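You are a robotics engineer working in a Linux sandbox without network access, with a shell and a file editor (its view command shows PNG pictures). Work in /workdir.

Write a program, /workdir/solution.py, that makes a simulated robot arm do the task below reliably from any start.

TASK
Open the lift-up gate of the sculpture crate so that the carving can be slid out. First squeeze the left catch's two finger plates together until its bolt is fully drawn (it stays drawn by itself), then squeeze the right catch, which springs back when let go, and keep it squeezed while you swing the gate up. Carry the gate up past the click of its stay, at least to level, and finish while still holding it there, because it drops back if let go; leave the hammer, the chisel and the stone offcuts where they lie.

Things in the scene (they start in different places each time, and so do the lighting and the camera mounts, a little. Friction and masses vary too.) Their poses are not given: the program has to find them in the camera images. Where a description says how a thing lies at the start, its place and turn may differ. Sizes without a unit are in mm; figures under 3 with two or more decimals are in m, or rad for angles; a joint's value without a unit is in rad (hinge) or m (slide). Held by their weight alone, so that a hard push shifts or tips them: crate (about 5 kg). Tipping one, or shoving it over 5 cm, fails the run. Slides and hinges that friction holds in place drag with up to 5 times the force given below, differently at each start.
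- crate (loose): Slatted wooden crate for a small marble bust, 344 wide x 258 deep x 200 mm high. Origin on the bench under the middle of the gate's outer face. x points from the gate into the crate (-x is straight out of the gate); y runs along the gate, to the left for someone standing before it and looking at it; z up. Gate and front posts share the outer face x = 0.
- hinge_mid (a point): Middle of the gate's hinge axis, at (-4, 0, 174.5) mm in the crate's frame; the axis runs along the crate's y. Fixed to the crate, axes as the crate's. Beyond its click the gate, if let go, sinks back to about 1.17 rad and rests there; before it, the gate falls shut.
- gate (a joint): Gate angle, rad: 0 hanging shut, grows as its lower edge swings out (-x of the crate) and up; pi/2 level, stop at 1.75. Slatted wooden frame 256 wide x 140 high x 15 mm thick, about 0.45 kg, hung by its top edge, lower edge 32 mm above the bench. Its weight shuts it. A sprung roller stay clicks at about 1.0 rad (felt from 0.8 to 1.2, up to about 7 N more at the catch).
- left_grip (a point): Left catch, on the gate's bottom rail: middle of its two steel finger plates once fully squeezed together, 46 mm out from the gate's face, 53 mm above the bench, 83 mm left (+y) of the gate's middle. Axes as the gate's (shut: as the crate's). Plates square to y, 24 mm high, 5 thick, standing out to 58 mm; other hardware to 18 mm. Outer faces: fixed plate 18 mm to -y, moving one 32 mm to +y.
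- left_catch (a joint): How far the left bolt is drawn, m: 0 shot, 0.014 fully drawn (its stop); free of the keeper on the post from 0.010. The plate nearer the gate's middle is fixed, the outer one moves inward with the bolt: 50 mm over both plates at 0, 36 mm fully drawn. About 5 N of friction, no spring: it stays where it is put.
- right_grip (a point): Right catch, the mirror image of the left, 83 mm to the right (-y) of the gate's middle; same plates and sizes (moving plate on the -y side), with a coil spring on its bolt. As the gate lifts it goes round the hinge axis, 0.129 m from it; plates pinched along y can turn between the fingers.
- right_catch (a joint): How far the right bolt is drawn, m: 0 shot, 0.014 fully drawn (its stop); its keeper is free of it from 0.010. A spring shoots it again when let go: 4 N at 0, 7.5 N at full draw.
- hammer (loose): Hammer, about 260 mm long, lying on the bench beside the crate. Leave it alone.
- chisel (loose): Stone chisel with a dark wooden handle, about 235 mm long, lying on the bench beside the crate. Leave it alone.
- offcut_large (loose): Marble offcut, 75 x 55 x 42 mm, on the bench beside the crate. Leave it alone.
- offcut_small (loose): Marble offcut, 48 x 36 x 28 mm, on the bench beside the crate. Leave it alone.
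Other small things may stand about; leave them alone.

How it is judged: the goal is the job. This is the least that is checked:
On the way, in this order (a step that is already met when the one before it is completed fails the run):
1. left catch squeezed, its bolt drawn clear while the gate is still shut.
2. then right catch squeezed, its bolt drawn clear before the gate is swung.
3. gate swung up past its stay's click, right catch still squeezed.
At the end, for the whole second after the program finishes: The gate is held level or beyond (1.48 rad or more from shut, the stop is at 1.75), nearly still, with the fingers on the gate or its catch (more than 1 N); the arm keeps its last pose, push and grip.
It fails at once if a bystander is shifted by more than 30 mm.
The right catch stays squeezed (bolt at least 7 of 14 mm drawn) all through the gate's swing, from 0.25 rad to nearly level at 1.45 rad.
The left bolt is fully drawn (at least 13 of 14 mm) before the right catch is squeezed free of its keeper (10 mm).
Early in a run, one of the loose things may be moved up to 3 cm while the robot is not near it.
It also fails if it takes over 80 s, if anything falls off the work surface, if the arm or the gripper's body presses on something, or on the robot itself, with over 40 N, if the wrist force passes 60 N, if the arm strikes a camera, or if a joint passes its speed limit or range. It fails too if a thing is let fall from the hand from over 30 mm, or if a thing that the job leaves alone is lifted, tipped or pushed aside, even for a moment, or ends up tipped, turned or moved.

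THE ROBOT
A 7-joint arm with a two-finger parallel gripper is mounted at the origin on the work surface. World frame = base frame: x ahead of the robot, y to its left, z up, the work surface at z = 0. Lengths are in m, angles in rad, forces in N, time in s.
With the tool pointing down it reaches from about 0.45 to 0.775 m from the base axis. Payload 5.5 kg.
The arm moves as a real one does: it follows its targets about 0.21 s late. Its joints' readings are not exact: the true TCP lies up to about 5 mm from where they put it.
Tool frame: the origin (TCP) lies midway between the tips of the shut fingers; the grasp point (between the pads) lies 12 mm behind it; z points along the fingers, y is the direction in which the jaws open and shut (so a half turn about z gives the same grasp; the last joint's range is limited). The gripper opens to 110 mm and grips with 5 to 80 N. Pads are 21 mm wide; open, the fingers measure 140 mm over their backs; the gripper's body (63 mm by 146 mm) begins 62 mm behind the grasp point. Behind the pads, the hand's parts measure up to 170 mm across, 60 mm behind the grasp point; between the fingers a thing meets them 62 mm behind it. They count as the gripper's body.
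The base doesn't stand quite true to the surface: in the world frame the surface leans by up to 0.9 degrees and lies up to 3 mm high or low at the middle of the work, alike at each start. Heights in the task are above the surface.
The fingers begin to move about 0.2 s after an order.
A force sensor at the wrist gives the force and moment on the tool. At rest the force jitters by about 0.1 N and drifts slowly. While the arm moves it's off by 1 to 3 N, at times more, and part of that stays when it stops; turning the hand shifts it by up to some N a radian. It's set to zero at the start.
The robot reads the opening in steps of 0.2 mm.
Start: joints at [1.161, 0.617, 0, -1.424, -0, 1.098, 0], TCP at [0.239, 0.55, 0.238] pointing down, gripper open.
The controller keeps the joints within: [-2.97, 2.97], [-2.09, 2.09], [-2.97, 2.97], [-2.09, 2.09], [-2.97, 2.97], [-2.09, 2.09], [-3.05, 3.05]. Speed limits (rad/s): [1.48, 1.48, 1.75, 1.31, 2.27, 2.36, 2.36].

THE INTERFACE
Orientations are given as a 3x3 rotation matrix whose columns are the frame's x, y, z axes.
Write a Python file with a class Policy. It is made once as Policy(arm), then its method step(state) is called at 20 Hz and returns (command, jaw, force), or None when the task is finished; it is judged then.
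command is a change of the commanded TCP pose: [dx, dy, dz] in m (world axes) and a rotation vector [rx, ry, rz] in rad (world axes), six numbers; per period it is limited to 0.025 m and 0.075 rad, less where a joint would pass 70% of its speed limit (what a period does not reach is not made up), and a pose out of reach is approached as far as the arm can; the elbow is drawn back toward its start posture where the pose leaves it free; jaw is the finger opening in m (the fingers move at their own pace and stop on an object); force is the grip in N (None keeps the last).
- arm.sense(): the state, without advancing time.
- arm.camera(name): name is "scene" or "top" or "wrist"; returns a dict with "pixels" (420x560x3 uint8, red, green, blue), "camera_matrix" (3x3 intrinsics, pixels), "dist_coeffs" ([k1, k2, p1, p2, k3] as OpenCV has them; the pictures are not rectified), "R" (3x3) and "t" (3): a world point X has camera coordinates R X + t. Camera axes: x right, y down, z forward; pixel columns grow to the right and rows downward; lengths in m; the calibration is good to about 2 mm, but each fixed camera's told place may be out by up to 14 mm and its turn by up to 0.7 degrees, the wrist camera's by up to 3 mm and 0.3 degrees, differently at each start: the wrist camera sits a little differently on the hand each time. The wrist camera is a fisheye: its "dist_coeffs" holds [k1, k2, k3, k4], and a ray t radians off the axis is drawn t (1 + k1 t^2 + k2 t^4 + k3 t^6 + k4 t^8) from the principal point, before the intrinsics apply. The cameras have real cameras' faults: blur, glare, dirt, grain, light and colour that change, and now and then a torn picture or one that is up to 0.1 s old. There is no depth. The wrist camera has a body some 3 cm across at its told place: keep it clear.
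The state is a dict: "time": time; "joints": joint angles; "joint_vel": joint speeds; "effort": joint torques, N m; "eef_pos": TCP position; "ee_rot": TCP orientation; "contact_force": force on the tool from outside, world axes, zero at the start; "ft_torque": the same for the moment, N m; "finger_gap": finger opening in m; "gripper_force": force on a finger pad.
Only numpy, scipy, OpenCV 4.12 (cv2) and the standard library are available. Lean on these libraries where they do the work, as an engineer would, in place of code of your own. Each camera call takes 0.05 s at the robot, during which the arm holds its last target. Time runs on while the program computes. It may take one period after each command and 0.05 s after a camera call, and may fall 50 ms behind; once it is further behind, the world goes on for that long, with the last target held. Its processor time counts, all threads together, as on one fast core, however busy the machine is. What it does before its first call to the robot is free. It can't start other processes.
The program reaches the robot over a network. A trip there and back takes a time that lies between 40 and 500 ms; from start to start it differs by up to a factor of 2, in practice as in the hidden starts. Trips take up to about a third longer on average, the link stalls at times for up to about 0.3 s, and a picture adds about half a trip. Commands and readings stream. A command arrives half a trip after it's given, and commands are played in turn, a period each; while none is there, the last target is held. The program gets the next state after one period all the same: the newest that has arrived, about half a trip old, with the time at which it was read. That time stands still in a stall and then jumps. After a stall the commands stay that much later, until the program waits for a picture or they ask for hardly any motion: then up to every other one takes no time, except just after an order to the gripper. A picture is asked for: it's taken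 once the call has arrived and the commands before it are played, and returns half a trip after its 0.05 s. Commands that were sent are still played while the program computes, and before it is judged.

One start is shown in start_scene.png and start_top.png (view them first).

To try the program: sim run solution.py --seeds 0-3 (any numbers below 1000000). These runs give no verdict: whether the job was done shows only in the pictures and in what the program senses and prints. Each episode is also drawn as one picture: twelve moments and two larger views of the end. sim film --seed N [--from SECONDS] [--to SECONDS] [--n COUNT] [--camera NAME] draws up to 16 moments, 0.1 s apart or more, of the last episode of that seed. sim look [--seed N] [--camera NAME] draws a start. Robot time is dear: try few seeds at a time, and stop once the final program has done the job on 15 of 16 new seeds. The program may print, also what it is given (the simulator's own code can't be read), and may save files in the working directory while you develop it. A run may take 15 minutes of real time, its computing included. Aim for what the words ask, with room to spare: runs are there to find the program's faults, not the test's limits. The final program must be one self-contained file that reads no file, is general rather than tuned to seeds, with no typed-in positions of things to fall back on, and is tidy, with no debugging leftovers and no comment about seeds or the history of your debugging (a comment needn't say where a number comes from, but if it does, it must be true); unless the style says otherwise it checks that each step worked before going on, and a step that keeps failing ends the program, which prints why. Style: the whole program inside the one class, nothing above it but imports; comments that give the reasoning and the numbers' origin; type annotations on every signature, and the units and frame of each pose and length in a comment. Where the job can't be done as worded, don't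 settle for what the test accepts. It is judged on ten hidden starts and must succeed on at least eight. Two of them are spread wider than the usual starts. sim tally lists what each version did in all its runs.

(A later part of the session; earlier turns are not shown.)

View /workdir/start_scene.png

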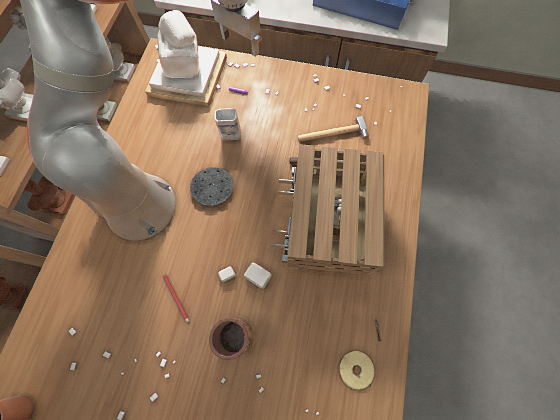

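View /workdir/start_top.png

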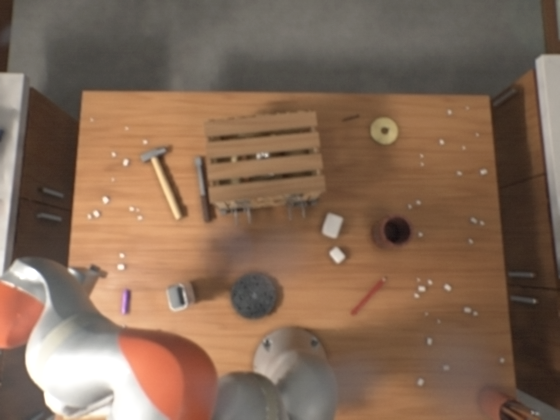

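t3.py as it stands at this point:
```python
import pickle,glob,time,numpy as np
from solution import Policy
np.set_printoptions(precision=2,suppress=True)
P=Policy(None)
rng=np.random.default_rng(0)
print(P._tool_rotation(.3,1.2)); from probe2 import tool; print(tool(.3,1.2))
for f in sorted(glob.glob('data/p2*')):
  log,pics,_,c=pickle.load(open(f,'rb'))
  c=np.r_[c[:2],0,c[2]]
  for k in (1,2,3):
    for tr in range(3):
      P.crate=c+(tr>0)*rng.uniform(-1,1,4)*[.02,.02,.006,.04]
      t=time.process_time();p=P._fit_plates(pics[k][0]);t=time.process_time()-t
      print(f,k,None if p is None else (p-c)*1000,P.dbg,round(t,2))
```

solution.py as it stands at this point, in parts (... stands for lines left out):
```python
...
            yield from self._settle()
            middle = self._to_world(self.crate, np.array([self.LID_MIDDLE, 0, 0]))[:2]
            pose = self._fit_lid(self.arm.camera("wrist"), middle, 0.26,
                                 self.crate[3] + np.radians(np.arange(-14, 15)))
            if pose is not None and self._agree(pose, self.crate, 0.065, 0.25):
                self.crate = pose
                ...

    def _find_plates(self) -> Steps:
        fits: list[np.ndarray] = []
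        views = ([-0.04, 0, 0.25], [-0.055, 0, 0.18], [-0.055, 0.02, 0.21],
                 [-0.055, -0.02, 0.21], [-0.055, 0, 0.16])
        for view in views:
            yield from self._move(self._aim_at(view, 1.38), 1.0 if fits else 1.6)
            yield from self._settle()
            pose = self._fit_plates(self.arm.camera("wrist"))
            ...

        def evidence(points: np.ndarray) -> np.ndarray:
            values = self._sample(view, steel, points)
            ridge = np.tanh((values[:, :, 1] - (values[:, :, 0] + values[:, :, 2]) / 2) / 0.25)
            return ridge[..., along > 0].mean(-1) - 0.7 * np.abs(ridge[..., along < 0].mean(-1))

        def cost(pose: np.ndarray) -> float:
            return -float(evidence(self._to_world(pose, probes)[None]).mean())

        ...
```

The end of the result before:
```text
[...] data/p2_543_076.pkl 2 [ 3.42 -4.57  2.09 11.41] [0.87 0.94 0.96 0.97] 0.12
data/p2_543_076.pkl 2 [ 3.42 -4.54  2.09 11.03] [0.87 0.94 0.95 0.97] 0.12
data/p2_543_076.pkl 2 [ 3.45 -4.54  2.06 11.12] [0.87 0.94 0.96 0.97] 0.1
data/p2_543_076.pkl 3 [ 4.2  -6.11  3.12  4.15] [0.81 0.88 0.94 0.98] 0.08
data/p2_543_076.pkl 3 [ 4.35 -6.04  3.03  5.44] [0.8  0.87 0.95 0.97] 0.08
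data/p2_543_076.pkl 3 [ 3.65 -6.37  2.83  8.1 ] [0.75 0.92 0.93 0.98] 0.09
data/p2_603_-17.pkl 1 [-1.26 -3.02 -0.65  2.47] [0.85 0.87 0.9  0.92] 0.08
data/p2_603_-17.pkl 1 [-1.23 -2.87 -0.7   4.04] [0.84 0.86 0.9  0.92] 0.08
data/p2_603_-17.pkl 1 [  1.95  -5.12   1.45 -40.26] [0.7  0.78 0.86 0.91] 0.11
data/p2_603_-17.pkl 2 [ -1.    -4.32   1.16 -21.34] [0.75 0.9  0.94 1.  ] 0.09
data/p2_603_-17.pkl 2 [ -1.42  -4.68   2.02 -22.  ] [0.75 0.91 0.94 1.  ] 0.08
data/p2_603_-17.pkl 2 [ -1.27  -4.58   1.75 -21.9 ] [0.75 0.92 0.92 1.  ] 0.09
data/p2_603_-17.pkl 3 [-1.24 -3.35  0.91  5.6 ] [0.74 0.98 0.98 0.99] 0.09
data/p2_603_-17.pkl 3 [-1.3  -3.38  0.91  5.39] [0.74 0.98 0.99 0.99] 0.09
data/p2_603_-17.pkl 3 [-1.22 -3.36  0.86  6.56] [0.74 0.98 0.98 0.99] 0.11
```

```bash
cd /workdir; python3 - <<'E'
s=open('solution.py').read()
a=s.index("        def cost(pose"); b=s.index("        self.dbg")
s=s[:a]+'''        expected = self._to_world(self.crate, probes)
        dx, dy = np.meshgrid(np.arange(-0.032, 0.033, 0.004), np.arange(-0.04, 0.041, 0.002))
        shifts = np.c_[dx.ravel(), dy.ravel(), np.zeros(dx.size)] @ self._axes().T
        shift = shifts[evidence(expected + shifts[:, None, None, None]).mean(-1).argmax()]
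        for size in (0.004, 0.002):
            simplex = shift + size * np.vstack([np.zeros(3), np.eye(3)])
            shift = minimize(lambda v: -evidence(expected[None] + v).mean(), shift, method="Nelder-Mead",
                             options={"initial_simplex": simplex, "xatol": 1e-4, "fatol": 1e-3}).x
        pose = self.crate + np.r_[shift, 0]
        plates = np.sort(evidence(expected[None] + shift)[0])
'''+s[b:]
s=s.replace("/ 2) / 0.25)","/ 2) / 0.4)")
s=s.replace('''        views = ([-0.04, 0, 0.25], [-0.055, 0, 0.18], [-0.055, 0.02, 0.21],
                 [-0.055, -0.02, 0.21], [-0.055, 0, 0.16])
        for view in views:
            yield from self._move(self._aim_at(view, 1.38), 1.0 if fits else 1.6)''','''        yield from self._move(self._aim_at([-0.055, 0, 0.27], 1.38), 1.3)
        for y, z in ((0, 0.18), (0, 0.15), (0.015, 0.16), (-0.015, 0.16), (0, 0.20)):
            yield from self._move(self._aim_at([-0.055, y, z], 1.38), 0.9)''')
s=s.replace("np.radians(np.arange(-14, 15))","np.radians(np.arange(-14, 14.1, 0.5))")
open('solution.py','w').write(s)
E
python3 t3.py | tail -36 | awk 'NR%3==0'
cat > devtail.py <<'E'

import pickle as _pk, time as _tm
_Base=Policy
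class _Arm:
    def __init__(s,arm,o): s.arm=arm; s.o=o
    def camera(s,n):
        v=s.arm.camera(n); s.o.pics.append((n,s.o.state['time'],v,s.o.crate.copy())); return v
    def sense(s): return s.arm.sense()
class Policy(_Base):
    def __init__(s,arm):
        s.pics=[]; s.log=[]; s.fits=[]; super().__init__(_Arm(arm,s))
    def _fit_plates(s,v):
        p=super()._fit_plates(v); print('plates',None if p is None else p.round(4)); s.fits.append(p); return p
    def _fit_lid(s,*a):
        p=super()._fit_lid(*a); print('lid',None if p is None else p.round(4)); return p
    def step(s,st):
        out=super().step(st)
        g=s.job; names=[]
        while g is not None and g.gi_frame is not None: names.append(g.__name__); g=g.gi_yieldfrom
        s.log.append(dict(st=st,aim=s.aim.copy(),tcp=s.tcp.copy(),rot=s.rot.copy(),jaw=s.jaw,f=s._force(),ph='/'.join(names[1:]),crate=s.crate.copy()))
        if out is None:
            for n in ('wrist','scene','top'): s.arm.camera(n)
            Q=np.array([l['st']['joints'] for l in s.log])
            print('q4min %.3f q7max %.3f q6 %.2f..%.2f gap %.4f pad %.1f'%(Q[:,3].min(),Q[:,6].max(),Q[:,5].min(),Q[:,5].max(),st['finger_gap'],st['gripper_force']))
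            name='/workdir/data/r_%d_%03d_%03d.pkl'%(_tm.time()%100000,s.crate[0]*1000,s.crate[3]*100); print(name)
            _pk.dump((s.log,s.pics,s.fits),open(name,'wb'))
        return out
E
cat > show.py <<'E'
import pickle,sys,numpy as np,glob
from scipy.spatial.transform import Rotation as Ro
np.set_printoptions(precision=1,suppress=True,linewidth=200,floatmode='fixed',sign=' ')
f=sys.argv[1] if sys.argv[1]!='-' else sorted(glob.glob('data/r_*'))[-1]
log,pics,fits=pickle.load(open(f,'rb'))
t0,t1,n=float(sys.argv[2]),float(sys.argv[3]),int(sys.argv[4])
c=fits[-1] if False else log[-1]['crate'];R=Ro.from_euler('z',c[3]).as_matrix()
for l in log[::n]:
    s=l['st']
    if t0<=s['time']<=t1:
        print('%5.2f %-26s'%(s['time'],l['ph'][-26:]),'aim',(l['aim'][:3]-c[:3])@R*1e3,'at',(s['eef_pos']-.012*s['ee_rot'][:,2]-c[:3])@R*1e3,'jaw %.1f gap %.1f pad %.1f'%(l['jaw']*1e3,s['finger_gap']*1e3,s['gripper_force']),'F',l['f'],'M',s['ft_torque']@R,'q4 %.2f q7 %.3f'%(s['joints'][3],s['joints'][6]))
E
cat solution.py devtail.py > dev.py; sim run dev.py --seeds 13; python3 show.py - 12 80 4
```

```text
data/p2_481_012.pkl 1 [  6.51   0.37   0.7  -39.78] [0.55 0.72 0.73 0.81] 0.12
data/p2_481_012.pkl 2 [ 1.38  1.36 -1.28 11.78] [0.61 0.82 0.83 0.88] 0.09
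data/p2_481_012.pkl 3 [  2.5   -0.52  -0.15 -15.18] [0.79 0.87 0.89 0.89] 0.09
data/p2_524_082.pkl 1 [ 0.51  0.08 -0.14  9.85] [0.51 0.63 0.7  0.71] 0.09
data/p2_524_082.pkl 2 [  3.2   -1.69   1.83 -35.84] [0.31 0.52 0.59 0.78] 0.1
data/p2_524_082.pkl 3 [-0.05  0.44  2.06 34.17] [0.3  0.52 0.58 0.69] 0.07
data/p2_543_076.pkl 1 [ 2.08 -4.71  3.1  22.86] [0.8  0.85 0.9  0.94] 0.07
data/p2_543_076.pkl 2 [ 2.97 -3.73  2.38 36.58] [0.72 0.77 0.9  0.93] 0.11
data/p2_543_076.pkl 3 [ 2.7  -4.94  3.17 34.48] [0.45 0.86 0.9  0.92] 0.1
data/p2_603_-17.pkl 1 [  0.49  -5.25   1.46 -34.66] [0.66 0.72 0.79 0.83] 0.06
data/p2_603_-17.pkl 2 [-1.45 -3.73 -0.12  4.33] [0.77 0.84 0.89 0.9 ] 0.08
data/p2_603_-17.pkl 3 [  0.67  -4.87   0.43 -28.36] [0.61 0.78 0.86 0.98] 0.08
seed 13: ran (61.77 s)
  peaks (forces smoothed over 0.04 s; joint_speed as a share of its limit): {'wrist_N': 17.56, 'joint_speed': 0.25}
  printed:
    lid [0.5623 0.1437 0.     0.7679]
    lid [0.5501 0.1296 0.     0.8029]
    lid [0.5472 0.1402 0.     0.7767]
    plates [0.5477 0.1392 0.0027 0.7767]
    plates [0.548  0.1384 0.002  0.7767]
    Done: the gate is held above level by its squeezed right catch.
    q4min -2.057 q7max 2.557 q6 0.20..1.41 gap 0.0356 pad 40.0
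    /workdir/data/r_24698_547_077.pkl
seed 13 drawn, picture: /workdir/pics/film_10_13.png
1 run
12.02 _find_plates/_settle       aim [-54.4   1.4 177.6] at [-54.2   1.3 205.8] jaw 0.0 gap 0.5 pad 0.0 F [ 0.6 -0.5 -1.1] M [-0.0  0.3  0.0] q4 -1.86 q7 2.371
12.22 _find_plates/_settle       aim [-54.4   1.4 177.6] at [-54.3   1.4 185.6] jaw 0.0 gap 0.5 pad 0.0 F [ 0.8 -0.4 -0.8] M [ 0.0  0.3  0.0] q4 -1.88 q7 2.362
12.42 _find_plates/_settle       aim [-54.4   1.4 177.6] at [-54.4   1.5 179.0] jaw 0.0 gap 0.5 pad 0.0 F [ 0.7 -0.7  0.2] M [-0.0  0.3  0.0] q4 -1.88 q7 2.361
12.61 _find_plates/_settle       aim [-54.4   1.4 177.6] at [-54.5   1.5 177.9] jaw 0.0 gap 0.5 pad 0.0 F [ 0.7 -0.9 -0.1] M [-0.0  0.3  0.0] q4 -1.88 q7 2.363
12.82 _find_plates/_settle       aim [-54.4   1.4 177.6] at [-54.4   1.5 177.7] jaw 0.0 gap 0.5 pad 0.0 F [ 0.6 -1.0  0.0] M [-0.0  0.3  0.0] q4 -1.88 q7 2.365
13.01 _find_plates/_settle       aim [-54.4   1.4 177.6] at [-54.4   1.4 177.7] jaw 0.0 gap 0.5 pad 0.0 F [ 0.7 -0.9  0.2] M [-0.0  0.3  0.0] q4 -1.88 q7 2.367
13.22 _find_plates/_settle       aim [-54.4   1.4 177.6] at [-54.4   1.5 177.6] jaw 0.0 gap 0.5 pad 0.0 F [ 0.5 -0.9  0.1] M [-0.0  0.3  0.0] q4 -1.88 q7 2.369
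13.41 _find_plates/_settle       aim [-54.4   1.4 177.6] at [-54.4   1.5 177.6] jaw 0.0 gap 0.5 pad 0.0 F [ 0.6 -1.0  0.1] M [-0.0  0.3  0.0] q4 -1.88 q7 2.371
13.62 _find_plates/_settle       aim [-54.4   1.4 177.6] at [-54.4   1.5 177.6] jaw 0.0 gap 0.5 pad 0.0 F [ 0.5 -1.0  0.2] M [-0.0  0.3  0.0] q4 -1.88 q7 2.373
14.06 _find_plates/_move         aim [-54.4   1.4 176.7] at [-54.4   1.4 177.6] jaw 0.0 gap 0.5 pad 0.0 F [ 0.6 -0.8  0.1] M [-0.0  0.3  0.0] q4 -1.88 q7 2.376
14.26 _find_plates/_move         aim [-54.5   1.2 170.6] at [-54.4   1.5 177.6] jaw 0.0 gap 0.5 pad 0.0 F [ 0.7 -1.0  0.2] M [-0.0  0.3  0.0] q4 -1.88 q7 2.376
14.47 _find_plates/_move         aim [-54.7   0.8 161.7] at [-54.4   1.3 175.4] jaw 0.0 gap 0.5 pad 0.0 F [ 0.7 -1.2 -0.0] M [-0.0  0.3  0.0] q4 -1.88 q7 2.376
14.67 _find_plates/_move         aim [-54.8   0.5 153.8] at [-54.5   1.1 169.2] jaw 0.0 gap 0.5 pad 0.0 F [ 0.7 -1.2 -0.2] M [-0.0  0.3  0.0] q4 -1.88 q7 2.373
14.87 _find_plates/_move         aim [-54.9   0.4 150.4] at [-54.7   0.8 160.9] jaw 0.0 gap 0.5 pad 0.0 F [ 0.4 -0.7 -0.1] M [-0.0  0.3  0.0] q4 -1.89 q7 2.370
15.05 _find_plates/_settle       aim [-54.9   0.4 150.4] at [-54.8   0.5 154.4] jaw 0.0 gap 0.5 pad 0.0 F [ 0.5 -1.2 -0.1] M [-0.0  0.3  0.0] q4 -1.89 q7 2.368
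15.27 _find_plates/_settle       aim [-54.9   0.4 150.4] at [-54.9   0.4 151.0] jaw 0.0 gap 0.5 pad 0.0 F [ 0.9 -0.9 -0.0] M [-0.0  0.3  0.0] q4 -1.89 q7 2.368
15.70 _draw_catch/_move          aim [-54.7   1.8 149.5] at [-54.9   0.4 150.4] jaw 76.0 gap 0.5 pad 0.0 F [ 0.9 -0.9  0.1] M [-0.0  0.3  0.0] q4 -1.89 q7 2.369
15.92 _draw_catch/_move          aim [-54.2   7.7 146.3] at [-54.8   0.6 150.1] jaw 76.0 gap 0.5 pad 0.0 F [ 0.8 -1.0  0.1] M [-0.0  0.3  0.0] q4 -1.89 q7 2.370
16.11 _draw_catch/_move          aim [-53.4  17.0 141.0] at [-54.6   2.9 148.7] jaw 76.0 gap 52.8 pad 0.0 F [ 0.8 -1.2  0.4] M [-0.0  0.3  0.0] q4 -1.90 q7 2.373
16.32 _draw_catch/_move          aim [-52.4  28.7 134.4] at [-54.1   9.1 145.2] jaw 76.0 gap 75.7 pad 0.0 F [ 0.7 -1.0 -0.2] M [-0.0  0.3  0.0] q4 -1.91 q7 2.381
16.52 _draw_catch/_move          aim [-51.2  41.8 127.1] at [-53.2  18.5 139.9] jaw 76.0 gap 76.0 pad 0.0 F [ 0.8 -0.6 -0.1] M [-0.0  0.3  0.0] q4 -1.93 q7 2.391
16.72 _draw_catch/_move          aim [-50.1  55.2 119.6] at [-52.1  30.2 133.3] jaw 76.0 gap 76.0 pad 0.0 F [ 1.0 -1.2 -0.1] M [-0.0  0.3  0.0] q4 -1.95 q7 2.404
16.92 _draw_catch/_move          aim [-48.9  67.8 112.5] at [-51.0  43.2 126.0] jaw 76.0 gap 76.0 pad 0.0 F [ 1.2 -2.0  0.9] M [-0.0  0.3  0.0] q4 -1.98 q7 2.419
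17.11 _draw_catch/_move          aim [-48.0  78.4 106.5] at [-49.9  55.8 118.9] jaw 76.0 gap 76.0 pad 0.0 F [ 0.5 -0.9 -0.2] M [-0.0  0.3  0.0] q4 -2.00 q7 2.435
17.32 _draw_catch/_move          aim [-47.3  86.1 102.2] at [-48.8  68.6 111.8] jaw 76.0 gap 76.0 pad 0.0 F [ 0.9 -1.0  0.1] M [-0.0  0.3  0.0] q4 -2.02 q7 2.451
17.52 _draw_catch/_move          aim [-47.0  89.8 100.1] at [-47.9  78.8 106.0] jaw 76.0 gap 76.0 pad 0.0 F [ 0.2 -1.1 -0.3] M [-0.0  0.3  0.0] q4 -2.04 q7 2.465
17.71 _draw_catch/_settle        aim [-47.0  90.0 100.0] at [-47.3  85.8 102.1] jaw 76.0 gap 76.0 pad 0.0 F [ 0.6 -1.1 -0.0] M [ 0.0  0.3  0.0] q4 -2.05 q7 2.474
17.91 _draw_catch/_settle        aim [-47.0  90.0 100.0] at [-47.1  89.1 100.2] jaw 76.0 gap 76.0 pad 0.0 F [ 0.3 -0.5  0.1] M [-0.0  0.3  0.0] q4 -2.05 q7 2.480
18.12 _draw_catch/_zero_force    aim [-47.0  90.0 100.0] at [-47.0  89.9  99.8] jaw 76.0 gap 76.0 pad 0.0 F [ 0.5 -0.8  0.2] M [-0.0  0.3  0.0] q4 -2.06 q7 2.481
18.30 _draw_catch/_move          aim [-47.0  90.0  99.7] at [-47.0  90.0  99.8] jaw 76.0 gap 76.0 pad 0.0 F [-0.0 -0.0  0.1] M [-0.0  0.3  0.0] q4 -2.06 q7 2.481
18.51 _draw_catch/_move          aim [-47.0  90.0  97.1] at [-47.0  90.0  99.7] jaw 76.0 gap 76.0 pad 0.0 F [-0.2 -0.1  0.2] M [-0.0  0.3  0.0] q4 -2.06 q7 2.481
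18.72 _draw_catch/_move          aim [-47.0  90.0  92.7] at [-47.0  90.1  99.0] jaw 76.0 gap 76.0 pad 0.0 F [ 0.0 -0.1  0.1] M [-0.0  0.3  0.0] q4 -2.06 q7 2.483
18.92 _draw_catch/_move          aim [-47.0  90.0  86.8] at [-47.0  90.2  96.3] jaw 76.0 gap 76.0 pad 0.0 F [ 0.2 -0.2 -0.1] M [-0.0  0.3  0.0] q4 -2.06 q7 2.483
19.12 _draw_catch/_move          aim [-47.0  90.0  80.0] at [-47.0  90.2  91.7] jaw 76.0 gap 76.0 pad 0.0 F [ 0.3 -0.1  0.0] M [-0.0  0.3  0.0] q4 -2.06 q7 2.482
19.32 _draw_catch/_move          aim [-47.0  90.0  73.0] at [-47.0  90.2  85.9] jaw 76.0 gap 76.0 pad 0.0 F [ 0.1 -0.3  0.7] M [-0.0  0.3  0.0] q4 -2.06 q7 2.481
19.52 _draw_catch/_move          aim [-47.0  90.0  66.2] at [-47.0  90.2  79.2] jaw 76.0 gap 76.0 pad 0.0 F [-0.1 -0.1  0.2] M [-0.0  0.3  0.0] q4 -2.06 q7 2.482
19.72 _draw_catch/_move          aim [-47.0  90.0  60.3] at [-47.0  90.2  72.2] jaw 76.0 gap 76.0 pad 0.0 F [-0.1 -0.2 -0.1] M [-0.0  0.4  0.0] q4 -2.05 q7 2.483
19.92 _draw_catch/_move          aim [-47.0  90.0  55.9] at [-47.0  90.2  65.7] jaw 76.0 gap 76.0 pad 0.0 F [-0.2  0.2  0.2] M [-0.0  0.4  0.0] q4 -2.05 q7 2.482
20.11 _draw_catch/_move          aim [-47.0  90.0  53.3] at [-47.0  90.2  60.2] jaw 76.0 gap 76.0 pad 0.0 F [-0.2 -0.0 -0.2] M [-0.0  0.4  0.0] q4 -2.05 q7 2.483
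20.32 _draw_catch/_settle        aim [-47.0  90.0  53.0] at [-47.0  90.2  55.7] jaw 58.0 gap 76.0 pad 0.0 F [ 0.2  0.1 -0.4] M [-0.0  0.3  0.0] q4 -2.05 q7 2.487
20.51 _draw_catch/_settle        aim [-47.0  90.0  53.0] at [-47.0  90.2  53.6] jaw 58.0 gap 76.0 pad 0.0 F [ 0.4 -0.5 -0.1] M [-0.0  0.4  0.0] q4 -2.05 q7 2.492
20.71 _draw_catch/_zero_force    aim [-47.0  90.0  53.0] at [-47.0  90.2  53.0] jaw 58.0 gap 60.7 pad 0.0 F [ 0.1 -0.4 -0.0] M [-0.0  0.3  0.0] q4 -2.05 q7 2.495
20.92 _draw_catch/_squeeze       aim [-47.0  90.0  53.0] at [-47.0  90.2  52.9] jaw 57.8 gap 58.1 pad 0.0 F [-0.0  0.1 -0.1] M [-0.0  0.3  0.0] q4 -2.05 q7 2.495
21.11 _draw_catch/_squeeze       aim [-47.0  90.0  53.0] at [-47.0  90.2  52.9] jaw 57.0 gap 58.1 pad 0.0 F [-0.0  0.2  0.2] M [-0.0  0.3  0.0] q4 -2.05 q7 2.496
21.32 _draw_catch/_squeeze       aim [-47.0  90.0  53.0] at [-47.0  90.1  52.9] jaw 56.2 gap 57.8 pad 0.0 F [ 0.2  0.1  0.2] M [-0.0  0.4  0.0] q4 -2.05 q7 2.497
21.51 _draw_catch/_squeeze       aim [-47.0  90.0  53.0] at [-47.0  90.0  52.9] jaw 55.4 gap 57.1 pad 0.0 F [ 0.1  0.1  0.2] M [-0.0  0.3  0.0] q4 -2.05 q7 2.498
21.51 _draw_catch/_squeeze       aim [-47.0  90.0  53.0] at [-47.0  90.0  52.9] jaw 54.6 gap 57.1 pad 0.0 F [ 0.1  0.1  0.2] M [-0.0  0.3  0.0] q4 -2.05 q7 2.498
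21.92 _draw_catch/_squeeze       aim [-47.0  90.0  53.0] at [-47.0  90.0  52.9] jaw 53.8 gap 55.9 pad 0.0 F [ 0.0  0.1  0.2] M [-0.0  0.4  0.0] q4 -2.05 q7 2.498
22.12 _draw_catch/_squeeze       aim [-47.0  90.0  53.0] at [-47.0  90.0  52.9] jaw 53.0 gap 55.7 pad 0.0 F [ 0.0  0.1  0.2] M [-0.0  0.4  0.0] q4 -2.05 q7 2.498
22.31 _draw_catch/_squeeze       aim [-47.0  90.0  53.0] at [-47.0  90.0  52.9] jaw 52.2 gap 54.9 pad 0.0 F [ 0.1  0.2  0.1] M [-0.0  0.3  0.0] q4 -2.05 q7 2.498
22.52 _draw_catch/_squeeze       aim [-47.0  90.0  53.0] at [-47.0  90.0  52.9] jaw 51.4 gap 54.0 pad 0.0 F [ 0.1  0.1  0.3] M [-0.0  0.3  0.0] q4 -2.05 q7 2.498
22.71 _draw_catch/_squeeze       aim [-47.0  90.0  53.0] at [-47.0  90.0  52.9] jaw 50.6 gap 53.2 pad 0.6 F [ 0.0 -1.2 -0.1] M [-0.2  0.4 -0.0] q4 -2.05 q7 2.498
22.92 _draw_catch/_squeeze       aim [-47.0  89.9  53.0] at [-47.0  89.7  52.9] jaw 50.2 gap 52.5 pad 2.7 F [-0.3 -5.4 -1.7] M [-1.0  0.5 -0.2] q4 -2.05 q7 2.498
23.07 _draw_catch/_squeeze       aim [-47.0  89.8  53.0] at [-47.0  89.5  52.9] jaw 50.2 gap 51.8 pad 4.3 F [-0.6 -8.5 -3.2] M [-1.5  0.7 -0.3] q4 -2.05 q7 2.498
23.31 _draw_catch/_squeeze       aim [-47.0  89.7  53.0] at [-46.9  89.4  52.9] jaw 50.2 gap 50.8 pad 4.0 F [-0.6 -8.0 -2.4] M [-1.5  0.6 -0.3] q4 -2.05 q7 2.498
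23.52 _draw_catch/_squeeze       aim [-47.0  89.5  53.0] at [-46.9  89.4  52.9] jaw 50.2 gap 50.3 pad 4.2 F [-0.6 -8.2 -2.1] M [-1.5  0.6 -0.3] q4 -2.05 q7 2.501
23.71 _draw_catch/_squeeze       aim [-47.0  89.4  53.0] at [-46.9  89.3  52.9] jaw 50.2 gap 50.3 pad 3.6 F [-0.5 -7.1 -1.6] M [-1.3  0.5 -0.3] q4 -2.05 q7 2.504
23.91 _draw_catch/_squeeze       aim [-47.0  89.3  53.0] at [-46.9  89.3  52.9] jaw 50.1 gap 50.3 pad 2.8 F [-0.5 -5.4 -0.9] M [-1.1  0.5 -0.2] q4 -2.05 q7 2.508
24.11 _draw_catch/_squeeze       aim [-47.0  89.1  53.0] at [-46.9  89.2  52.9] jaw 49.8 gap 50.1 pad 2.1 F [-0.6 -4.0  0.1] M [-0.8  0.5 -0.1] q4 -2.05 q7 2.511
24.31 _draw_catch/_squeeze       aim [-47.0  88.7  53.0] at [-46.9  89.2  52.9] jaw 49.2 gap 50.1 pad 1.2 F [-0.4 -2.1  0.7] M [-0.5  0.4 -0.1] q4 -2.05 q7 2.514
24.51 _draw_catch/_squeeze       aim [-47.0  88.3  53.0] at [-46.9  89.1  52.9] jaw 48.4 gap 50.1 pad 0.8 F [-0.4 -1.5  1.2] M [-0.4  0.4 -0.0] q4 -2.05 q7 2.517
24.71 _draw_catch/_squeeze       aim [-47.0  87.9  53.0] at [-46.9  88.9  52.9] jaw 47.6 gap 49.6 pad 0.6 F [-0.2 -0.9  0.9] M [-0.2  0.3 -0.0] q4 -2.05 q7 2.519
24.92 _draw_catch/_squeeze       aim [-47.0  87.5  53.0] at [-46.9  88.6  52.9] jaw 46.8 gap 49.1 pad 11.6 F [-0.2  1.3  1.7] M [-0.0  0.3  0.3] q4 -2.05 q7 2.520
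25.12 _draw_catch/_squeeze       aim [-47.0  87.1  53.0] at [-46.9  88.2  52.9] jaw 46.0 gap 48.4 pad 11.5 F [-0.1  1.2  1.9] M [ 0.0  0.3  0.3] q4 -2.05 q7 2.522
25.32 _draw_catch/_squeeze       aim [-47.0  86.7  53.0] at [-46.9  87.8  52.9] jaw 45.2 gap 47.7 pad 11.5 F [-0.2  1.2  2.1] M [ 0.0  0.3  0.3] q4 -2.05 q7 2.525
25.52 _draw_catch/_squeeze       aim [-47.0  86.3  53.0] at [-46.9  87.4  52.9] jaw 44.4 gap 46.7 pad 11.6 F [-0.3  1.1  2.0] M [ 0.0  0.2  0.3] q4 -2.05 q7 2.527
25.71 _draw_catch/_squeeze       aim [-47.0  85.9  53.0] at [-46.9  87.1  52.9] jaw 43.6 gap 46.0 pad 11.6 F [-0.0  0.8  2.2] M [ 0.0  0.2  0.2] q4 -2.05 q7 2.529
25.91 _draw_catch/_squeeze       aim [-47.0  85.5  53.0] at [-46.9  86.7  52.9] jaw 42.8 gap 45.3 pad 11.7 F [ 0.0  1.0  2.2] M [-0.0  0.2  0.2] q4 -2.05 q7 2.531
26.11 _draw_catch/_squeeze       aim [-47.0  85.2  53.0] at [-46.9  86.2  52.9] jaw 42.0 gap 44.5 pad 11.7 F [-0.0  0.9  2.4] M [-0.0  0.2  0.2] q4 -2.05 q7 2.533
26.31 _draw_catch/_squeeze       aim [-47.0  84.8  53.0] at [-46.9  85.9  52.9] jaw 41.2 gap 43.6 pad 11.7 F [ 0.2  0.9  2.5] M [ 0.0  0.2  0.2] q4 -2.05 q7 2.534
26.51 _draw_catch/_squeeze       aim [-47.0  84.4  53.0] at [-46.9  85.5  52.9] jaw 40.4 gap 42.8 pad 11.7 F [ 0.3  0.9  2.6] M [ 0.0  0.2  0.2] q4 -2.04 q7 2.536
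26.72 _draw_catch/_squeeze       aim [-47.0  84.0  53.0] at [-46.9  85.0  52.9] jaw 39.6 gap 42.1 pad 11.6 F [-0.0  1.1  2.4] M [ 0.0  0.2  0.2] q4 -2.04 q7 2.536
26.92 _draw_catch/_squeeze       aim [-47.0  83.6  53.0] at [-46.9  84.6  52.9] jaw 38.8 gap 41.1 pad 11.6 F [ 0.2  1.1  2.6] M [ 0.0  0.2  0.2] q4 -2.04 q7 2.537
27.12 _draw_catch/_squeeze       aim [-47.0  83.2  53.0] at [-46.9  84.2  52.9] jaw 38.0 gap 40.4 pad 11.6 F [ 0.3  1.2  2.8] M [ 0.0  0.2  0.2] q4 -2.04 q7 2.538
27.32 _draw_catch/_squeeze       aim [-47.0  82.8  53.0] at [-46.9  83.8  53.0] jaw 37.2 gap 39.7 pad 11.7 F [ 0.3  1.2  2.7] M [ 0.0  0.2  0.2] q4 -2.04 q7 2.539
27.51 _draw_catch/_squeeze       aim [-47.0  82.4  53.0] at [-46.9  83.4  52.9] jaw 36.4 gap 39.0 pad 11.7 F [ 0.4  0.8  2.9] M [-0.0  0.2  0.2] q4 -2.04 q7 2.539
27.72 _draw_catch/_squeeze       aim [-47.0  82.3  53.0] at [-46.9  83.0  53.0] jaw 35.6 gap 38.0 pad 11.7 F [ 0.3  0.9  2.8] M [ 0.0  0.2  0.2] q4 -2.04 q7 2.539
27.92 _draw_catch/_squeeze       aim [-47.0  82.3  53.0] at [-46.9  82.6  53.0] jaw 34.8 gap 37.3 pad 11.7 F [ 0.5  1.1  2.8] M [ 0.0  0.2  0.2] q4 -2.04 q7 2.539
28.12 _draw_catch/_squeeze       aim [-47.0  82.3  53.0] at [-46.9  82.3  53.0] jaw 34.0 gap 36.5 pad 12.6 F [ 0.3 -1.0  2.1] M [-0.3  0.2  0.1] q4 -2.04 q7 2.540
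28.31 _draw_catch/_squeeze       aim [-47.0  82.2  53.0] at [-46.9  82.0  53.0] jaw 33.3 gap 35.8 pad 24.2 F [-0.0 -3.4  1.0] M [-0.8  0.3  0.2] q4 -2.04 q7 2.541
28.51 _draw_catch/_squeeze       aim [-47.0  82.2  53.0] at [-46.9  82.0  53.0] jaw 32.9 gap 35.6 pad 40.0 F [-0.1 -3.9  0.8] M [-0.9  0.3  0.3] q4 -2.04 q7 2.541
28.71 _draw_catch/_squeeze       aim [-47.0  82.1  53.0] at [-46.9  82.0  53.0] jaw 25.0 gap 35.6 pad 40.0 F [-0.2 -3.8  1.1] M [-0.8  0.3  0.3] q4 -2.04 q7 2.542
28.92 _draw_catch/_squeeze       aim [-47.0  82.1  53.0] at [-46.9  82.0  53.0] jaw 25.0 gap 35.6 pad 40.0 F [-0.2 -3.1  1.3] M [-0.7  0.3  0.3] q4 -2.04 q7 2.542
29.11 _draw_catch/_squeeze       aim [-47.0  82.0  53.0] at [-46.9  81.9  53.0] jaw 25.0 gap 35.6 pad 40.0 F [-0.2 -2.5  1.7] M [-0.6  0.3  0.4] q4 -2.04 q7 2.543
< truncated lines 110-171 >
...] M [-0.8  0.5 -0.2] q4 -1.73 q7 2.223
41.71 _draw_catch/_squeeze       aim [-47.0 -89.6  53.0] at [-47.0 -90.2  53.0] jaw 48.5 gap 49.4 pad 2.3 F [-0.6 -4.8 -1.9] M [-0.9  0.5 -0.2] q4 -1.73 q7 2.223
41.92 _draw_catch/_squeeze       aim [-47.0 -89.6  53.0] at [-47.0 -90.1  53.0] jaw 48.3 gap 49.1 pad 2.4 F [-0.6 -4.8 -1.9] M [-0.9  0.5 -0.2] q4 -1.73 q7 2.223
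42.12 _draw_catch/_squeeze       aim [-47.0 -89.5  53.0] at [-47.0 -90.1  52.9] jaw 48.1 gap 48.9 pad 2.4 F [-0.5 -4.8 -1.8] M [-0.9  0.5 -0.2] q4 -1.73 q7 2.223
42.31 _draw_catch/_squeeze       aim [-47.0 -89.5  53.0] at [-47.0 -90.0  52.9] jaw 47.8 gap 48.6 pad 2.4 F [-0.3 -4.7 -1.9] M [-0.9  0.5 -0.2] q4 -1.73 q7 2.223
42.52 _draw_catch/_squeeze       aim [-47.0 -89.5  53.0] at [-47.0 -90.0  52.9] jaw 47.6 gap 48.4 pad 2.4 F [-0.4 -4.9 -1.9] M [-0.9  0.5 -0.2] q4 -1.73 q7 2.223
42.71 _draw_catch/_squeeze       aim [-47.0 -89.4  53.0] at [-47.1 -90.0  52.9] jaw 47.4 gap 48.2 pad 2.4 F [-0.4 -4.9 -1.9] M [-0.9  0.5 -0.2] q4 -1.73 q7 2.223
42.91 _draw_catch/_squeeze       aim [-47.0 -89.4  53.0] at [-47.0 -89.9  53.0] jaw 47.2 gap 47.9 pad 2.5 F [-0.4 -4.9 -1.9] M [-0.9  0.5 -0.2] q4 -1.73 q7 2.223
43.12 _draw_catch/_squeeze       aim [-47.0 -89.4  53.0] at [-47.0 -89.9  53.0] jaw 47.0 gap 47.7 pad 2.5 F [-0.4 -4.9 -1.8] M [-0.9  0.5 -0.2] q4 -1.73 q7 2.223
43.32 _draw_catch/_squeeze       aim [-47.0 -89.4  53.0] at [-47.0 -89.9  52.9] jaw 46.8 gap 47.4 pad 2.5 F [-0.5 -5.1 -2.0] M [-0.9  0.5 -0.2] q4 -1.73 q7 2.223
43.52 _draw_catch/_squeeze       aim [-47.0 -89.4  53.0] at [-47.1 -89.9  53.0] jaw 46.6 gap 47.2 pad 2.5 F [-0.3 -5.2 -2.2] M [-0.9  0.5 -0.2] q4 -1.73 q7 2.223
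43.72 _draw_catch/_squeeze       aim [-47.0 -89.3  53.0] at [-47.1 -89.8  52.9] jaw 46.4 gap 46.9 pad 2.8 F [-0.5 -4.5 -1.7] M [-0.8  0.5 -0.1] q4 -1.73 q7 2.223
43.92 _draw_catch/_squeeze       aim [-47.0 -89.2  53.0] at [-47.1 -89.7  52.9] jaw 46.0 gap 46.7 pad 3.2 F [-0.7 -3.9 -1.4] M [-0.7  0.5 -0.1] q4 -1.73 q7 2.223
44.11 _draw_catch/_squeeze       aim [-47.0 -89.0  53.0] at [-47.1 -89.7  52.9] jaw 45.5 gap 46.7 pad 3.5 F [-0.8 -3.4 -1.2] M [-0.6  0.5 -0.1] q4 -1.73 q7 2.223
44.32 _draw_catch/_squeeze       aim [-47.0 -88.7  53.0] at [-47.0 -89.5  52.9] jaw 44.9 gap 46.5 pad 3.9 F [-1.0 -2.7 -0.7] M [-0.5  0.5 -0.1] q4 -1.73 q7 2.223
44.52 _draw_catch/_squeeze       aim [-47.0 -88.4  53.0] at [-47.1 -89.4  52.9] jaw 44.2 gap 46.0 pad 4.2 F [-1.1 -2.4 -0.5] M [-0.4  0.5 -0.0] q4 -1.73 q7 2.223
44.72 _draw_catch/_squeeze       aim [-47.0 -88.1  53.0] at [-47.0 -89.1  52.9] jaw 43.5 gap 45.5 pad 4.6 F [-1.0 -2.0 -0.3] M [-0.3  0.5 -0.0] q4 -1.73 q7 2.223
44.92 _draw_catch/_squeeze       aim [-47.0 -87.7  53.0] at [-47.0 -88.8  52.9] jaw 42.7 gap 45.0 pad 4.9 F [-0.8 -1.6 -0.3] M [-0.3  0.5 -0.0] q4 -1.73 q7 2.224
45.12 _draw_catch/_squeeze       aim [-47.0 -87.3  53.0] at [-47.0 -88.5  52.9] jaw 41.9 gap 44.3 pad 5.1 F [-1.1 -1.6 -0.2] M [-0.3  0.5 -0.0] q4 -1.73 q7 2.224
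45.32 _draw_catch/_squeeze       aim [-47.0 -86.9  53.0] at [-47.1 -88.1  52.9] jaw 41.1 gap 43.6 pad 5.4 F [-0.9 -1.3 -0.1] M [-0.2  0.5 -0.0] q4 -1.73 q7 2.224
45.52 _draw_catch/_squeeze       aim [-47.0 -86.5  53.0] at [-47.0 -87.7  52.9] jaw 40.3 gap 42.6 pad 5.7 F [-0.9 -1.2 -0.0] M [-0.2  0.5 -0.0] q4 -1.73 q7 2.225
45.72 _draw_catch/_squeeze       aim [-47.0 -86.1  53.0] at [-47.0 -87.3  52.9] jaw 39.5 gap 41.9 pad 5.9 F [-0.9 -1.4 -0.1] M [-0.2  0.5 -0.0] q4 -1.73 q7 2.225
45.92 _draw_catch/_squeeze       aim [-47.0 -85.7  53.0] at [-47.1 -86.9  52.9] jaw 38.7 gap 41.1 pad 6.2 F [-0.8 -1.2 -0.1] M [-0.2  0.5 -0.0] q4 -1.73 q7 2.226
46.11 _draw_catch/_squeeze       aim [-47.0 -85.4  53.0] at [-47.1 -86.5  52.9] jaw 37.9 gap 40.4 pad 6.0 F [-0.9 -1.9 -0.3] M [-0.3  0.5 -0.0] q4 -1.74 q7 2.226
46.31 _draw_catch/_squeeze       aim [-47.0 -85.0  53.0] at [-47.0 -86.1  52.9] jaw 37.1 gap 39.4 pad 6.2 F [-0.9 -1.5 -0.4] M [-0.3  0.5 -0.0] q4 -1.74 q7 2.227
46.52 _draw_catch/_squeeze       aim [-47.0 -84.6  53.0] at [-47.1 -85.7  52.9] jaw 36.3 gap 38.7 pad 6.8 F [-0.7 -1.1  0.1] M [-0.2  0.5 -0.0] q4 -1.74 q7 2.227
46.71 _draw_catch/_squeeze       aim [-47.0 -84.5  53.0] at [-47.1 -85.4  52.9] jaw 35.5 gap 38.0 pad 6.7 F [-0.9 -1.4 -0.3] M [-0.3  0.5 -0.0] q4 -1.74 q7 2.227
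46.92 _draw_catch/_squeeze       aim [-47.0 -84.5  53.0] at [-47.1 -84.9  52.9] jaw 34.7 gap 37.0 pad 7.3 F [-0.8 -1.2 -0.0] M [-0.2  0.5  0.0] q4 -1.74 q7 2.228
47.11 _draw_catch/_squeeze       aim [-47.0 -84.5  53.0] at [-47.1 -84.6  52.9] jaw 33.9 gap 36.3 pad 7.7 F [-0.8 -0.6  0.1] M [-0.0  0.5  0.0] q4 -1.74 q7 2.228
47.32 _draw_catch/_squeeze       aim [-47.0 -84.5  53.0] at [-47.0 -84.4  52.9] jaw 33.1 gap 35.8 pad 24.8 F [-0.9  1.5  0.7] M [ 0.2  0.4  0.0] q4 -1.74 q7 2.228
47.51 _draw_catch/_squeeze       aim [-47.0 -84.5  53.0] at [-47.0 -84.4  52.9] jaw 25.0 gap 35.6 pad 40.0 F [-0.9  1.6  0.7] M [ 0.2  0.4 -0.1] q4 -1.74 q7 2.229
47.71 _draw_catch/_squeeze       aim [-47.0 -84.4  53.0] at [-47.0 -84.4  52.9] jaw 25.0 gap 35.6 pad 40.0 F [-1.0  1.5  0.8] M [ 0.2  0.4 -0.1] q4 -1.74 q7 2.229
47.92 _draw_catch/_squeeze       aim [-47.0 -84.4  53.0] at [-47.1 -84.4  52.9] jaw 25.0 gap 35.6 pad 40.0 F [-1.2  1.3  0.8] M [ 0.2  0.4 -0.1] q4 -1.74 q7 2.229
48.12 _draw_catch/_squeeze       aim [-47.0 -84.4  53.0] at [-47.0 -84.4  52.9] jaw 25.0 gap 35.6 pad 40.0 F [-1.1  1.1  0.6] M [ 0.1  0.4 -0.1] q4 -1.74 q7 2.229
48.31 _draw_catch/_squeeze       aim [-47.0 -84.4  53.0] at [-47.1 -84.4  52.9] jaw 25.0 gap 35.6 pad 40.0 F [-1.2  0.8  0.6] M [ 0.1  0.5 -0.1] q4 -1.74 q7 2.229
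48.52 _draw_catch/_squeeze       aim [-47.0 -84.4  53.0] at [-47.1 -84.4  52.9] jaw 25.0 gap 35.6 pad 40.0 F [-1.2  0.8  0.4] M [ 0.1  0.5 -0.1] q4 -1.74 q7 2.229
48.72 _swing_gate                aim [-47.1 -84.4  53.0] at [-47.1 -84.4  52.9] jaw 25.0 gap 35.6 pad 40.0 F [-1.2  0.6  0.3] M [ 0.0  0.5 -0.1] q4 -1.74 q7 2.229
48.92 _swing_gate                aim [-47.5 -84.4  53.2] at [-47.1 -84.4  52.9] jaw 25.0 gap 35.6 pad 40.0 F [-1.2  0.8  0.2] M [ 0.0  0.5 -0.2] q4 -1.74 q7 2.229
49.12 _swing_gate                aim [-48.4 -84.4  53.5] at [-47.2 -84.3  52.9] jaw 25.0 gap 35.6 pad 40.0 F [-0.3  1.3 -0.3] M [ 0.2  0.4 -0.1] q4 -1.74 q7 2.229
49.32 _swing_gate                aim [-49.8 -84.4  54.0] at [-47.6 -84.3  53.1] jaw 25.0 gap 35.6 pad 40.0 F [ 0.7  1.4 -1.5] M [ 0.1  0.4 -0.2] q4 -1.74 q7 2.230
49.52 _swing_gate                aim [-51.5 -84.4  54.7] at [-48.6 -84.4  53.4] jaw 25.0 gap 35.6 pad 40.0 F [ 2.4  0.1 -4.4] M [-0.2  0.5 -0.3] q4 -1.74 q7 2.232
49.72 _swing_gate                aim [-53.6 -84.4  55.5] at [-49.9 -84.4  53.9] jaw 25.0 gap 35.6 pad 40.0 F [ 4.3 -0.1 -5.9] M [-0.3  0.6 -0.3] q4 -1.74 q7 2.234
49.91 _swing_gate                aim [-56.1 -84.4  56.6] at [-51.6 -84.4  54.5] jaw 25.0 gap 35.6 pad 40.0 F [ 3.8 -0.2 -5.7] M [-0.2  0.5 -0.2] q4 -1.74 q7 2.236
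50.12 _swing_gate                aim [-58.8 -84.4  57.8] at [-53.7 -84.4  55.4] jaw 25.0 gap 35.6 pad 40.0 F [ 3.7 -0.4 -5.8] M [-0.2  0.6 -0.1] q4 -1.74 q7 2.240
50.31 _swing_gate                aim [-61.9 -84.4  59.3] at [-56.1 -84.4  56.4] jaw 25.0 gap 35.6 pad 40.0 F [ 3.7 -0.4 -5.6] M [-0.2  0.6 -0.1] q4 -1.75 q7 2.243
50.52 _swing_gate                aim [-65.2 -84.4  61.0] at [-59.0 -84.4  57.7] jaw 25.0 gap 35.6 pad 40.0 F [ 3.0 -1.0 -6.0] M [-0.3  0.5 -0.0] q4 -1.75 q7 2.248
50.72 _swing_gate                aim [-68.7 -84.4  62.9] at [-62.1 -84.4  59.2] jaw 25.0 gap 35.6 pad 40.0 F [ 3.2 -0.9 -5.9] M [-0.3  0.6 -0.0] q4 -1.75 q7 2.253
50.92 _swing_gate                aim [-72.4 -84.4  65.1] at [-65.4 -84.4  60.9] jaw 25.0 gap 35.6 pad 40.0 F [ 3.2 -1.0 -6.6] M [-0.3  0.5 -0.0] q4 -1.75 q7 2.258
51.11 _swing_gate                aim [-76.3 -84.4  67.6] at [-68.8 -84.4  62.8] jaw 25.0 gap 35.6 pad 40.0 F [ 3.1 -0.9 -7.1] M [-0.3  0.5 -0.0] q4 -1.75 q7 2.264
51.32 _swing_gate                aim [-80.3 -84.4  70.4] at [-72.7 -84.4  65.1] jaw 25.0 gap 35.6 pad 40.0 F [ 2.8 -1.2 -6.9] M [-0.4  0.5 -0.0] q4 -1.75 q7 2.271
51.51 _swing_gate                aim [-84.3 -84.4  73.5] at [-76.4 -84.4  67.5] jaw 25.0 gap 35.6 pad 40.0 F [ 3.0 -0.8 -6.8] M [-0.4  0.5 -0.0] q4 -1.75 q7 2.277
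51.72 _swing_gate                aim [-88.4 -84.4  76.9] at [-80.5 -84.4  70.4] jaw 25.0 gap 35.6 pad 40.0 F [ 3.2 -1.1 -7.3] M [-0.4  0.5 -0.0] q4 -1.75 q7 2.285
51.92 _swing_gate                aim [-92.5 -84.4  80.5] at [-84.6 -84.4  73.4] jaw 25.0 gap 35.6 pad 40.0 F [ 2.5 -1.4 -7.2] M [-0.5  0.5 -0.0] q4 -1.76 q7 2.293
52.11 _swing_gate                aim [-96.5 -84.4  84.5] at [-88.5 -84.4  76.7] jaw 25.0 gap 35.6 pad 40.0 F [ 2.3 -1.5 -7.5] M [-0.5  0.5 -0.0] q4 -1.76 q7 2.301
52.31 _swing_gate                aim [-100.5  -84.4   88.7] at [-92.6 -84.4  80.3] jaw 25.0 gap 35.6 pad 40.0 F [ 2.4 -1.1 -8.1] M [-0.5  0.5 -0.0] q4 -1.76 q7 2.309
52.51 _swing_gate                aim [-104.3  -84.4   93.2] at [-96.6 -84.4  84.3] jaw 25.0 gap 35.6 pad 40.0 F [ 2.1 -1.9 -8.4] M [-0.5  0.5 -0.0] q4 -1.75 q7 2.318
52.72 _swing_gate                aim [-108.0  -84.4   98.0] at [-100.8  -84.4   88.7] jaw 25.0 gap 35.6 pad 40.0 F [ 1.9 -1.7 -8.3] M [-0.6  0.5 -0.0] q4 -1.75 q7 2.327
52.92 _swing_gate                aim [-111.5  -84.4  103.1] at [-104.6  -84.4   93.2] jaw 25.0 gap 35.6 pad 40.0 F [ 1.3 -1.5 -8.6] M [-0.6  0.5 -0.0] q4 -1.75 q7 2.337
53.12 _swing_gate                aim [-114.9  -84.4  108.3] at [-108.3  -84.4   98.0] jaw 25.0 gap 35.6 pad 40.0 F [ 1.1 -1.4 -8.4] M [-0.6  0.5 -0.0] q4 -1.75 q7 2.346
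53.32 _swing_gate                aim [-117.9  -84.4  113.8] at [-111.8  -84.4  103.0] jaw 25.0 gap 35.6 pad 40.0 F [ 0.6 -1.9 -8.5] M [-0.6  0.5 -0.0] q4 -1.75 q7 2.356
53.52 _swing_gate                aim [-120.8  -84.4  119.4] at [-115.2  -84.4  108.3] jaw 25.0 gap 35.6 pad 40.0 F [ 0.3 -1.6 -8.7] M [-0.6  0.5  0.0] q4 -1.74 q7 2.366
53.72 _swing_gate                aim [-123.3  -84.4  125.1] at [-118.3  -84.4  113.7] jaw 25.0 gap 35.6 pad 40.0 F [ 0.1 -1.3 -8.2] M [-0.6  0.5  0.0] q4 -1.74 q7 2.375
53.92 _swing_gate                aim [-125.6  -84.4  131.0] at [-121.1  -84.4  119.3] jaw 25.0 gap 35.6 pad 40.0 F [ 0.1 -1.2 -9.6] M [-0.6  0.5  0.0] q4 -1.73 q7 2.385
54.10 _swing_gate                aim [-127.5  -84.4  137.0] at [-123.4  -84.4  124.6] jaw 25.0 gap 35.6 pad 40.0 F [  0.4  -0.8 -10.3] M [-0.5  0.3 -0.0] q4 -1.73 q7 2.394
54.31 _swing_gate                aim [-129.2  -84.4  142.9] at [-125.7  -84.3  130.5] jaw 25.0 gap 35.6 pad 40.0 F [  1.9  -1.1 -16.6] M [-0.7 -0.0 -0.0] q4 -1.72 q7 2.403
54.52 _swing_gate                aim [-130.5  -84.4  148.9] at [-127.8  -84.3  136.8] jaw 25.0 gap 35.6 pad 40.0 F [  0.4  -1.0 -13.9] M [-0.6  0.1  0.0] q4 -1.71 q7 2.413
54.72 _swing_gate                aim [-131.6  -84.4  154.9] at [-129.5  -84.3  142.8] jaw 25.0 gap 35.6 pad 40.0 F [ -0.8  -0.4 -12.1] M [-0.5  0.3  0.0] q4 -1.70 q7 2.422
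54.92 _swing_gate                aim [-132.4  -84.4  160.8] at [-130.9  -84.3  148.8] jaw 25.0 gap 35.6 pad 40.0 F [ -2.2  -0.5 -10.2] M [-0.5  0.5  0.0] q4 -1.69 q7 2.430
55.12 _swing_gate                aim [-132.8  -84.4  166.6] at [-132.0  -84.3  154.8] jaw 25.0 gap 35.6 pad 40.0 F [-2.3 -0.0 -9.0] M [-0.4  0.7  0.0] q4 -1.68 q7 2.439
55.31 _swing_gate                aim [-133.1  -84.4  172.2] at [-132.7  -84.3  160.4] jaw 25.0 gap 35.6 pad 40.0 F [-3.5  0.1 -7.7] M [-0.3  0.8  0.0] q4 -1.67 q7 2.446
55.51 _swing_gate                aim [-133.0  -84.4  177.7] at [-133.2  -84.2  166.2] jaw 25.0 gap 35.6 pad 40.0 F [-4.0  1.8 -6.1] M [-0.2  0.8 -0.0] q4 -1.66 q7 2.454
55.71 _swing_gate                aim [-132.8  -84.4  183.0] at [-133.5  -84.2  171.8] jaw 25.0 gap 35.6 pad 40.0 F [-3.6  1.8 -9.0] M [-0.2  0.6 -0.0] q4 -1.65 q7 2.461
55.91 _swing_gate                aim [-132.4  -84.4  188.1] at [-133.5  -84.2  177.3] jaw 25.0 gap 35.6 pad 40.0 F [-3.7  2.3 -9.8] M [-0.1  0.7 -0.1] q4 -1.63 q7 2.467
56.11 _swing_gate                aim [-131.7  -84.4  192.9] at [-133.3  -84.1  182.5] jaw 25.0 gap 35.6 pad 40.0 F [-4.9  2.4 -8.9] M [ 0.0  0.7 -0.1] q4 -1.62 q7 2.474
56.32 _swing_gate                aim [-131.0  -84.4  197.4] at [-132.8  -84.1  187.8] jaw 25.0 gap 35.6 pad 40.0 F [-4.8  3.0 -9.1] M [ 0.1  0.7 -0.1] q4 -1.61 q7 2.479
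56.51 _swing_gate                aim [-130.2  -84.4  201.6] at [-132.3  -84.1  192.4] jaw 25.0 gap 35.6 pad 40.0 F [-5.2  4.0 -8.5] M [ 0.2  0.8 -0.1] q4 -1.59 q7 2.485
56.72 _swing_gate                aim [-129.2  -84.4  205.6] at [-131.5  -84.1  197.1] jaw 25.0 gap 35.6 pad 40.0 F [-5.4  3.3 -8.6] M [ 0.1  0.8 -0.1] q4 -1.58 q7 2.490
56.91 _swing_gate                aim [-128.3  -84.4  209.2] at [-130.7  -84.1  201.2] jaw 25.0 gap 35.6 pad 40.0 F [-6.0  4.0 -8.0] M [ 0.2  0.8 -0.1] q4 -1.57 q7 2.494
57.11 _swing_gate                aim [-127.3  -84.4  212.4] at [-129.8  -84.1  205.1] jaw 25.0 gap 35.6 pad 40.0 F [-5.2  3.8 -8.0] M [ 0.1  0.8 -0.1] q4 -1.56 q7 2.498
57.32 _swing_gate                aim [-126.4  -84.4  215.3] at [-128.8  -84.1  208.8] jaw 25.0 gap 35.6 pad 40.0 F [-5.9  3.9 -8.2] M [ 0.2  0.8 -0.1] q4 -1.55 q7 2.501
57.52 _swing_gate                aim [-125.5  -84.4  217.8] at [-127.9  -84.1  212.1] jaw 25.0 gap 35.6 pad 40.0 F [-5.8  3.4 -7.8] M [ 0.1  0.8 -0.1] q4 -1.53 q7 2.504
57.72 _swing_gate                aim [-124.8  -84.4  219.9] at [-127.0  -84.1  215.0] jaw 25.0 gap 35.6 pad 40.0 F [-6.9  3.1 -8.0] M [ 0.2  0.8 -0.1] q4 -1.52 q7 2.507
57.91 _swing_gate                aim [-124.1  -84.4  221.7] at [-126.1  -84.1  217.4] jaw 25.0 gap 35.6 pad 40.0 F [-6.7  3.0 -7.8] M [ 0.1  0.8 -0.1] q4 -1.52 q7 2.509
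58.12 _swing_gate                aim [-123.6  -84.4  223.0] at [-125.4  -84.1  219.6] jaw 25.0 gap 35.6 pad 40.0 F [-6.4  3.5 -7.8] M [ 0.1  0.8 -0.1] q4 -1.51 q7 2.511
58.32 _swing_gate                aim [-123.2  -84.3  223.9] at [-124.7  -84.1  221.3] jaw 25.0 gap 35.6 pad 40.0 F [-6.8  3.5 -7.7] M [ 0.1  0.9 -0.1] q4 -1.50 q7 2.512
58.51 _swing_gate                aim [-123.0  -84.3  224.4] at [-124.2  -84.1  222.5] jaw 25.0 gap 35.6 pad 40.0 F [-6.9  3.9 -7.0] M [ 0.1  0.9 -0.1] q4 -1.50 q7 2.513
58.71 _swing_gate                aim [-123.0  -84.3  224.4] at [-123.9  -84.1  223.4] jaw 25.0 gap 35.6 pad 40.0 F [-6.9  3.8 -7.7] M [ 0.1  0.9 -0.1] q4 -1.49 q7 2.514
58.91 _swing_gate                aim [-123.0  -84.3  224.4] at [-123.7  -84.1  223.9] jaw 25.0 gap 35.6 pad 40.0 F [-6.7  3.5 -7.9] M [ 0.1  0.9 -0.1] q4 -1.49 q7 2.515
59.12 _swing_gate                aim [-123.0  -84.3  224.4] at [-123.6  -84.1  224.0] jaw 25.0 gap 35.6 pad 40.0 F [-6.8  3.4 -7.8] M [ 0.1  0.8 -0.1] q4 -1.49 q7 2.515
59.32 _swing_gate                aim [-123.0  -84.3  224.4] at [-123.6  -84.1  224.0] jaw 25.0 gap 35.6 pad 40.0 F [-6.6  3.2 -7.4] M [ 0.1  0.8 -0.1] q4 -1.49 q7 2.515
59.52 _swing_gate                aim [-123.0  -84.3  224.4] at [-123.6  -84.1  224.0] jaw 25.0 gap 35.6 pad 40.0 F [-6.6  3.2 -7.6] M [ 0.0  0.8 -0.1] q4 -1.49 q7 2.514
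```

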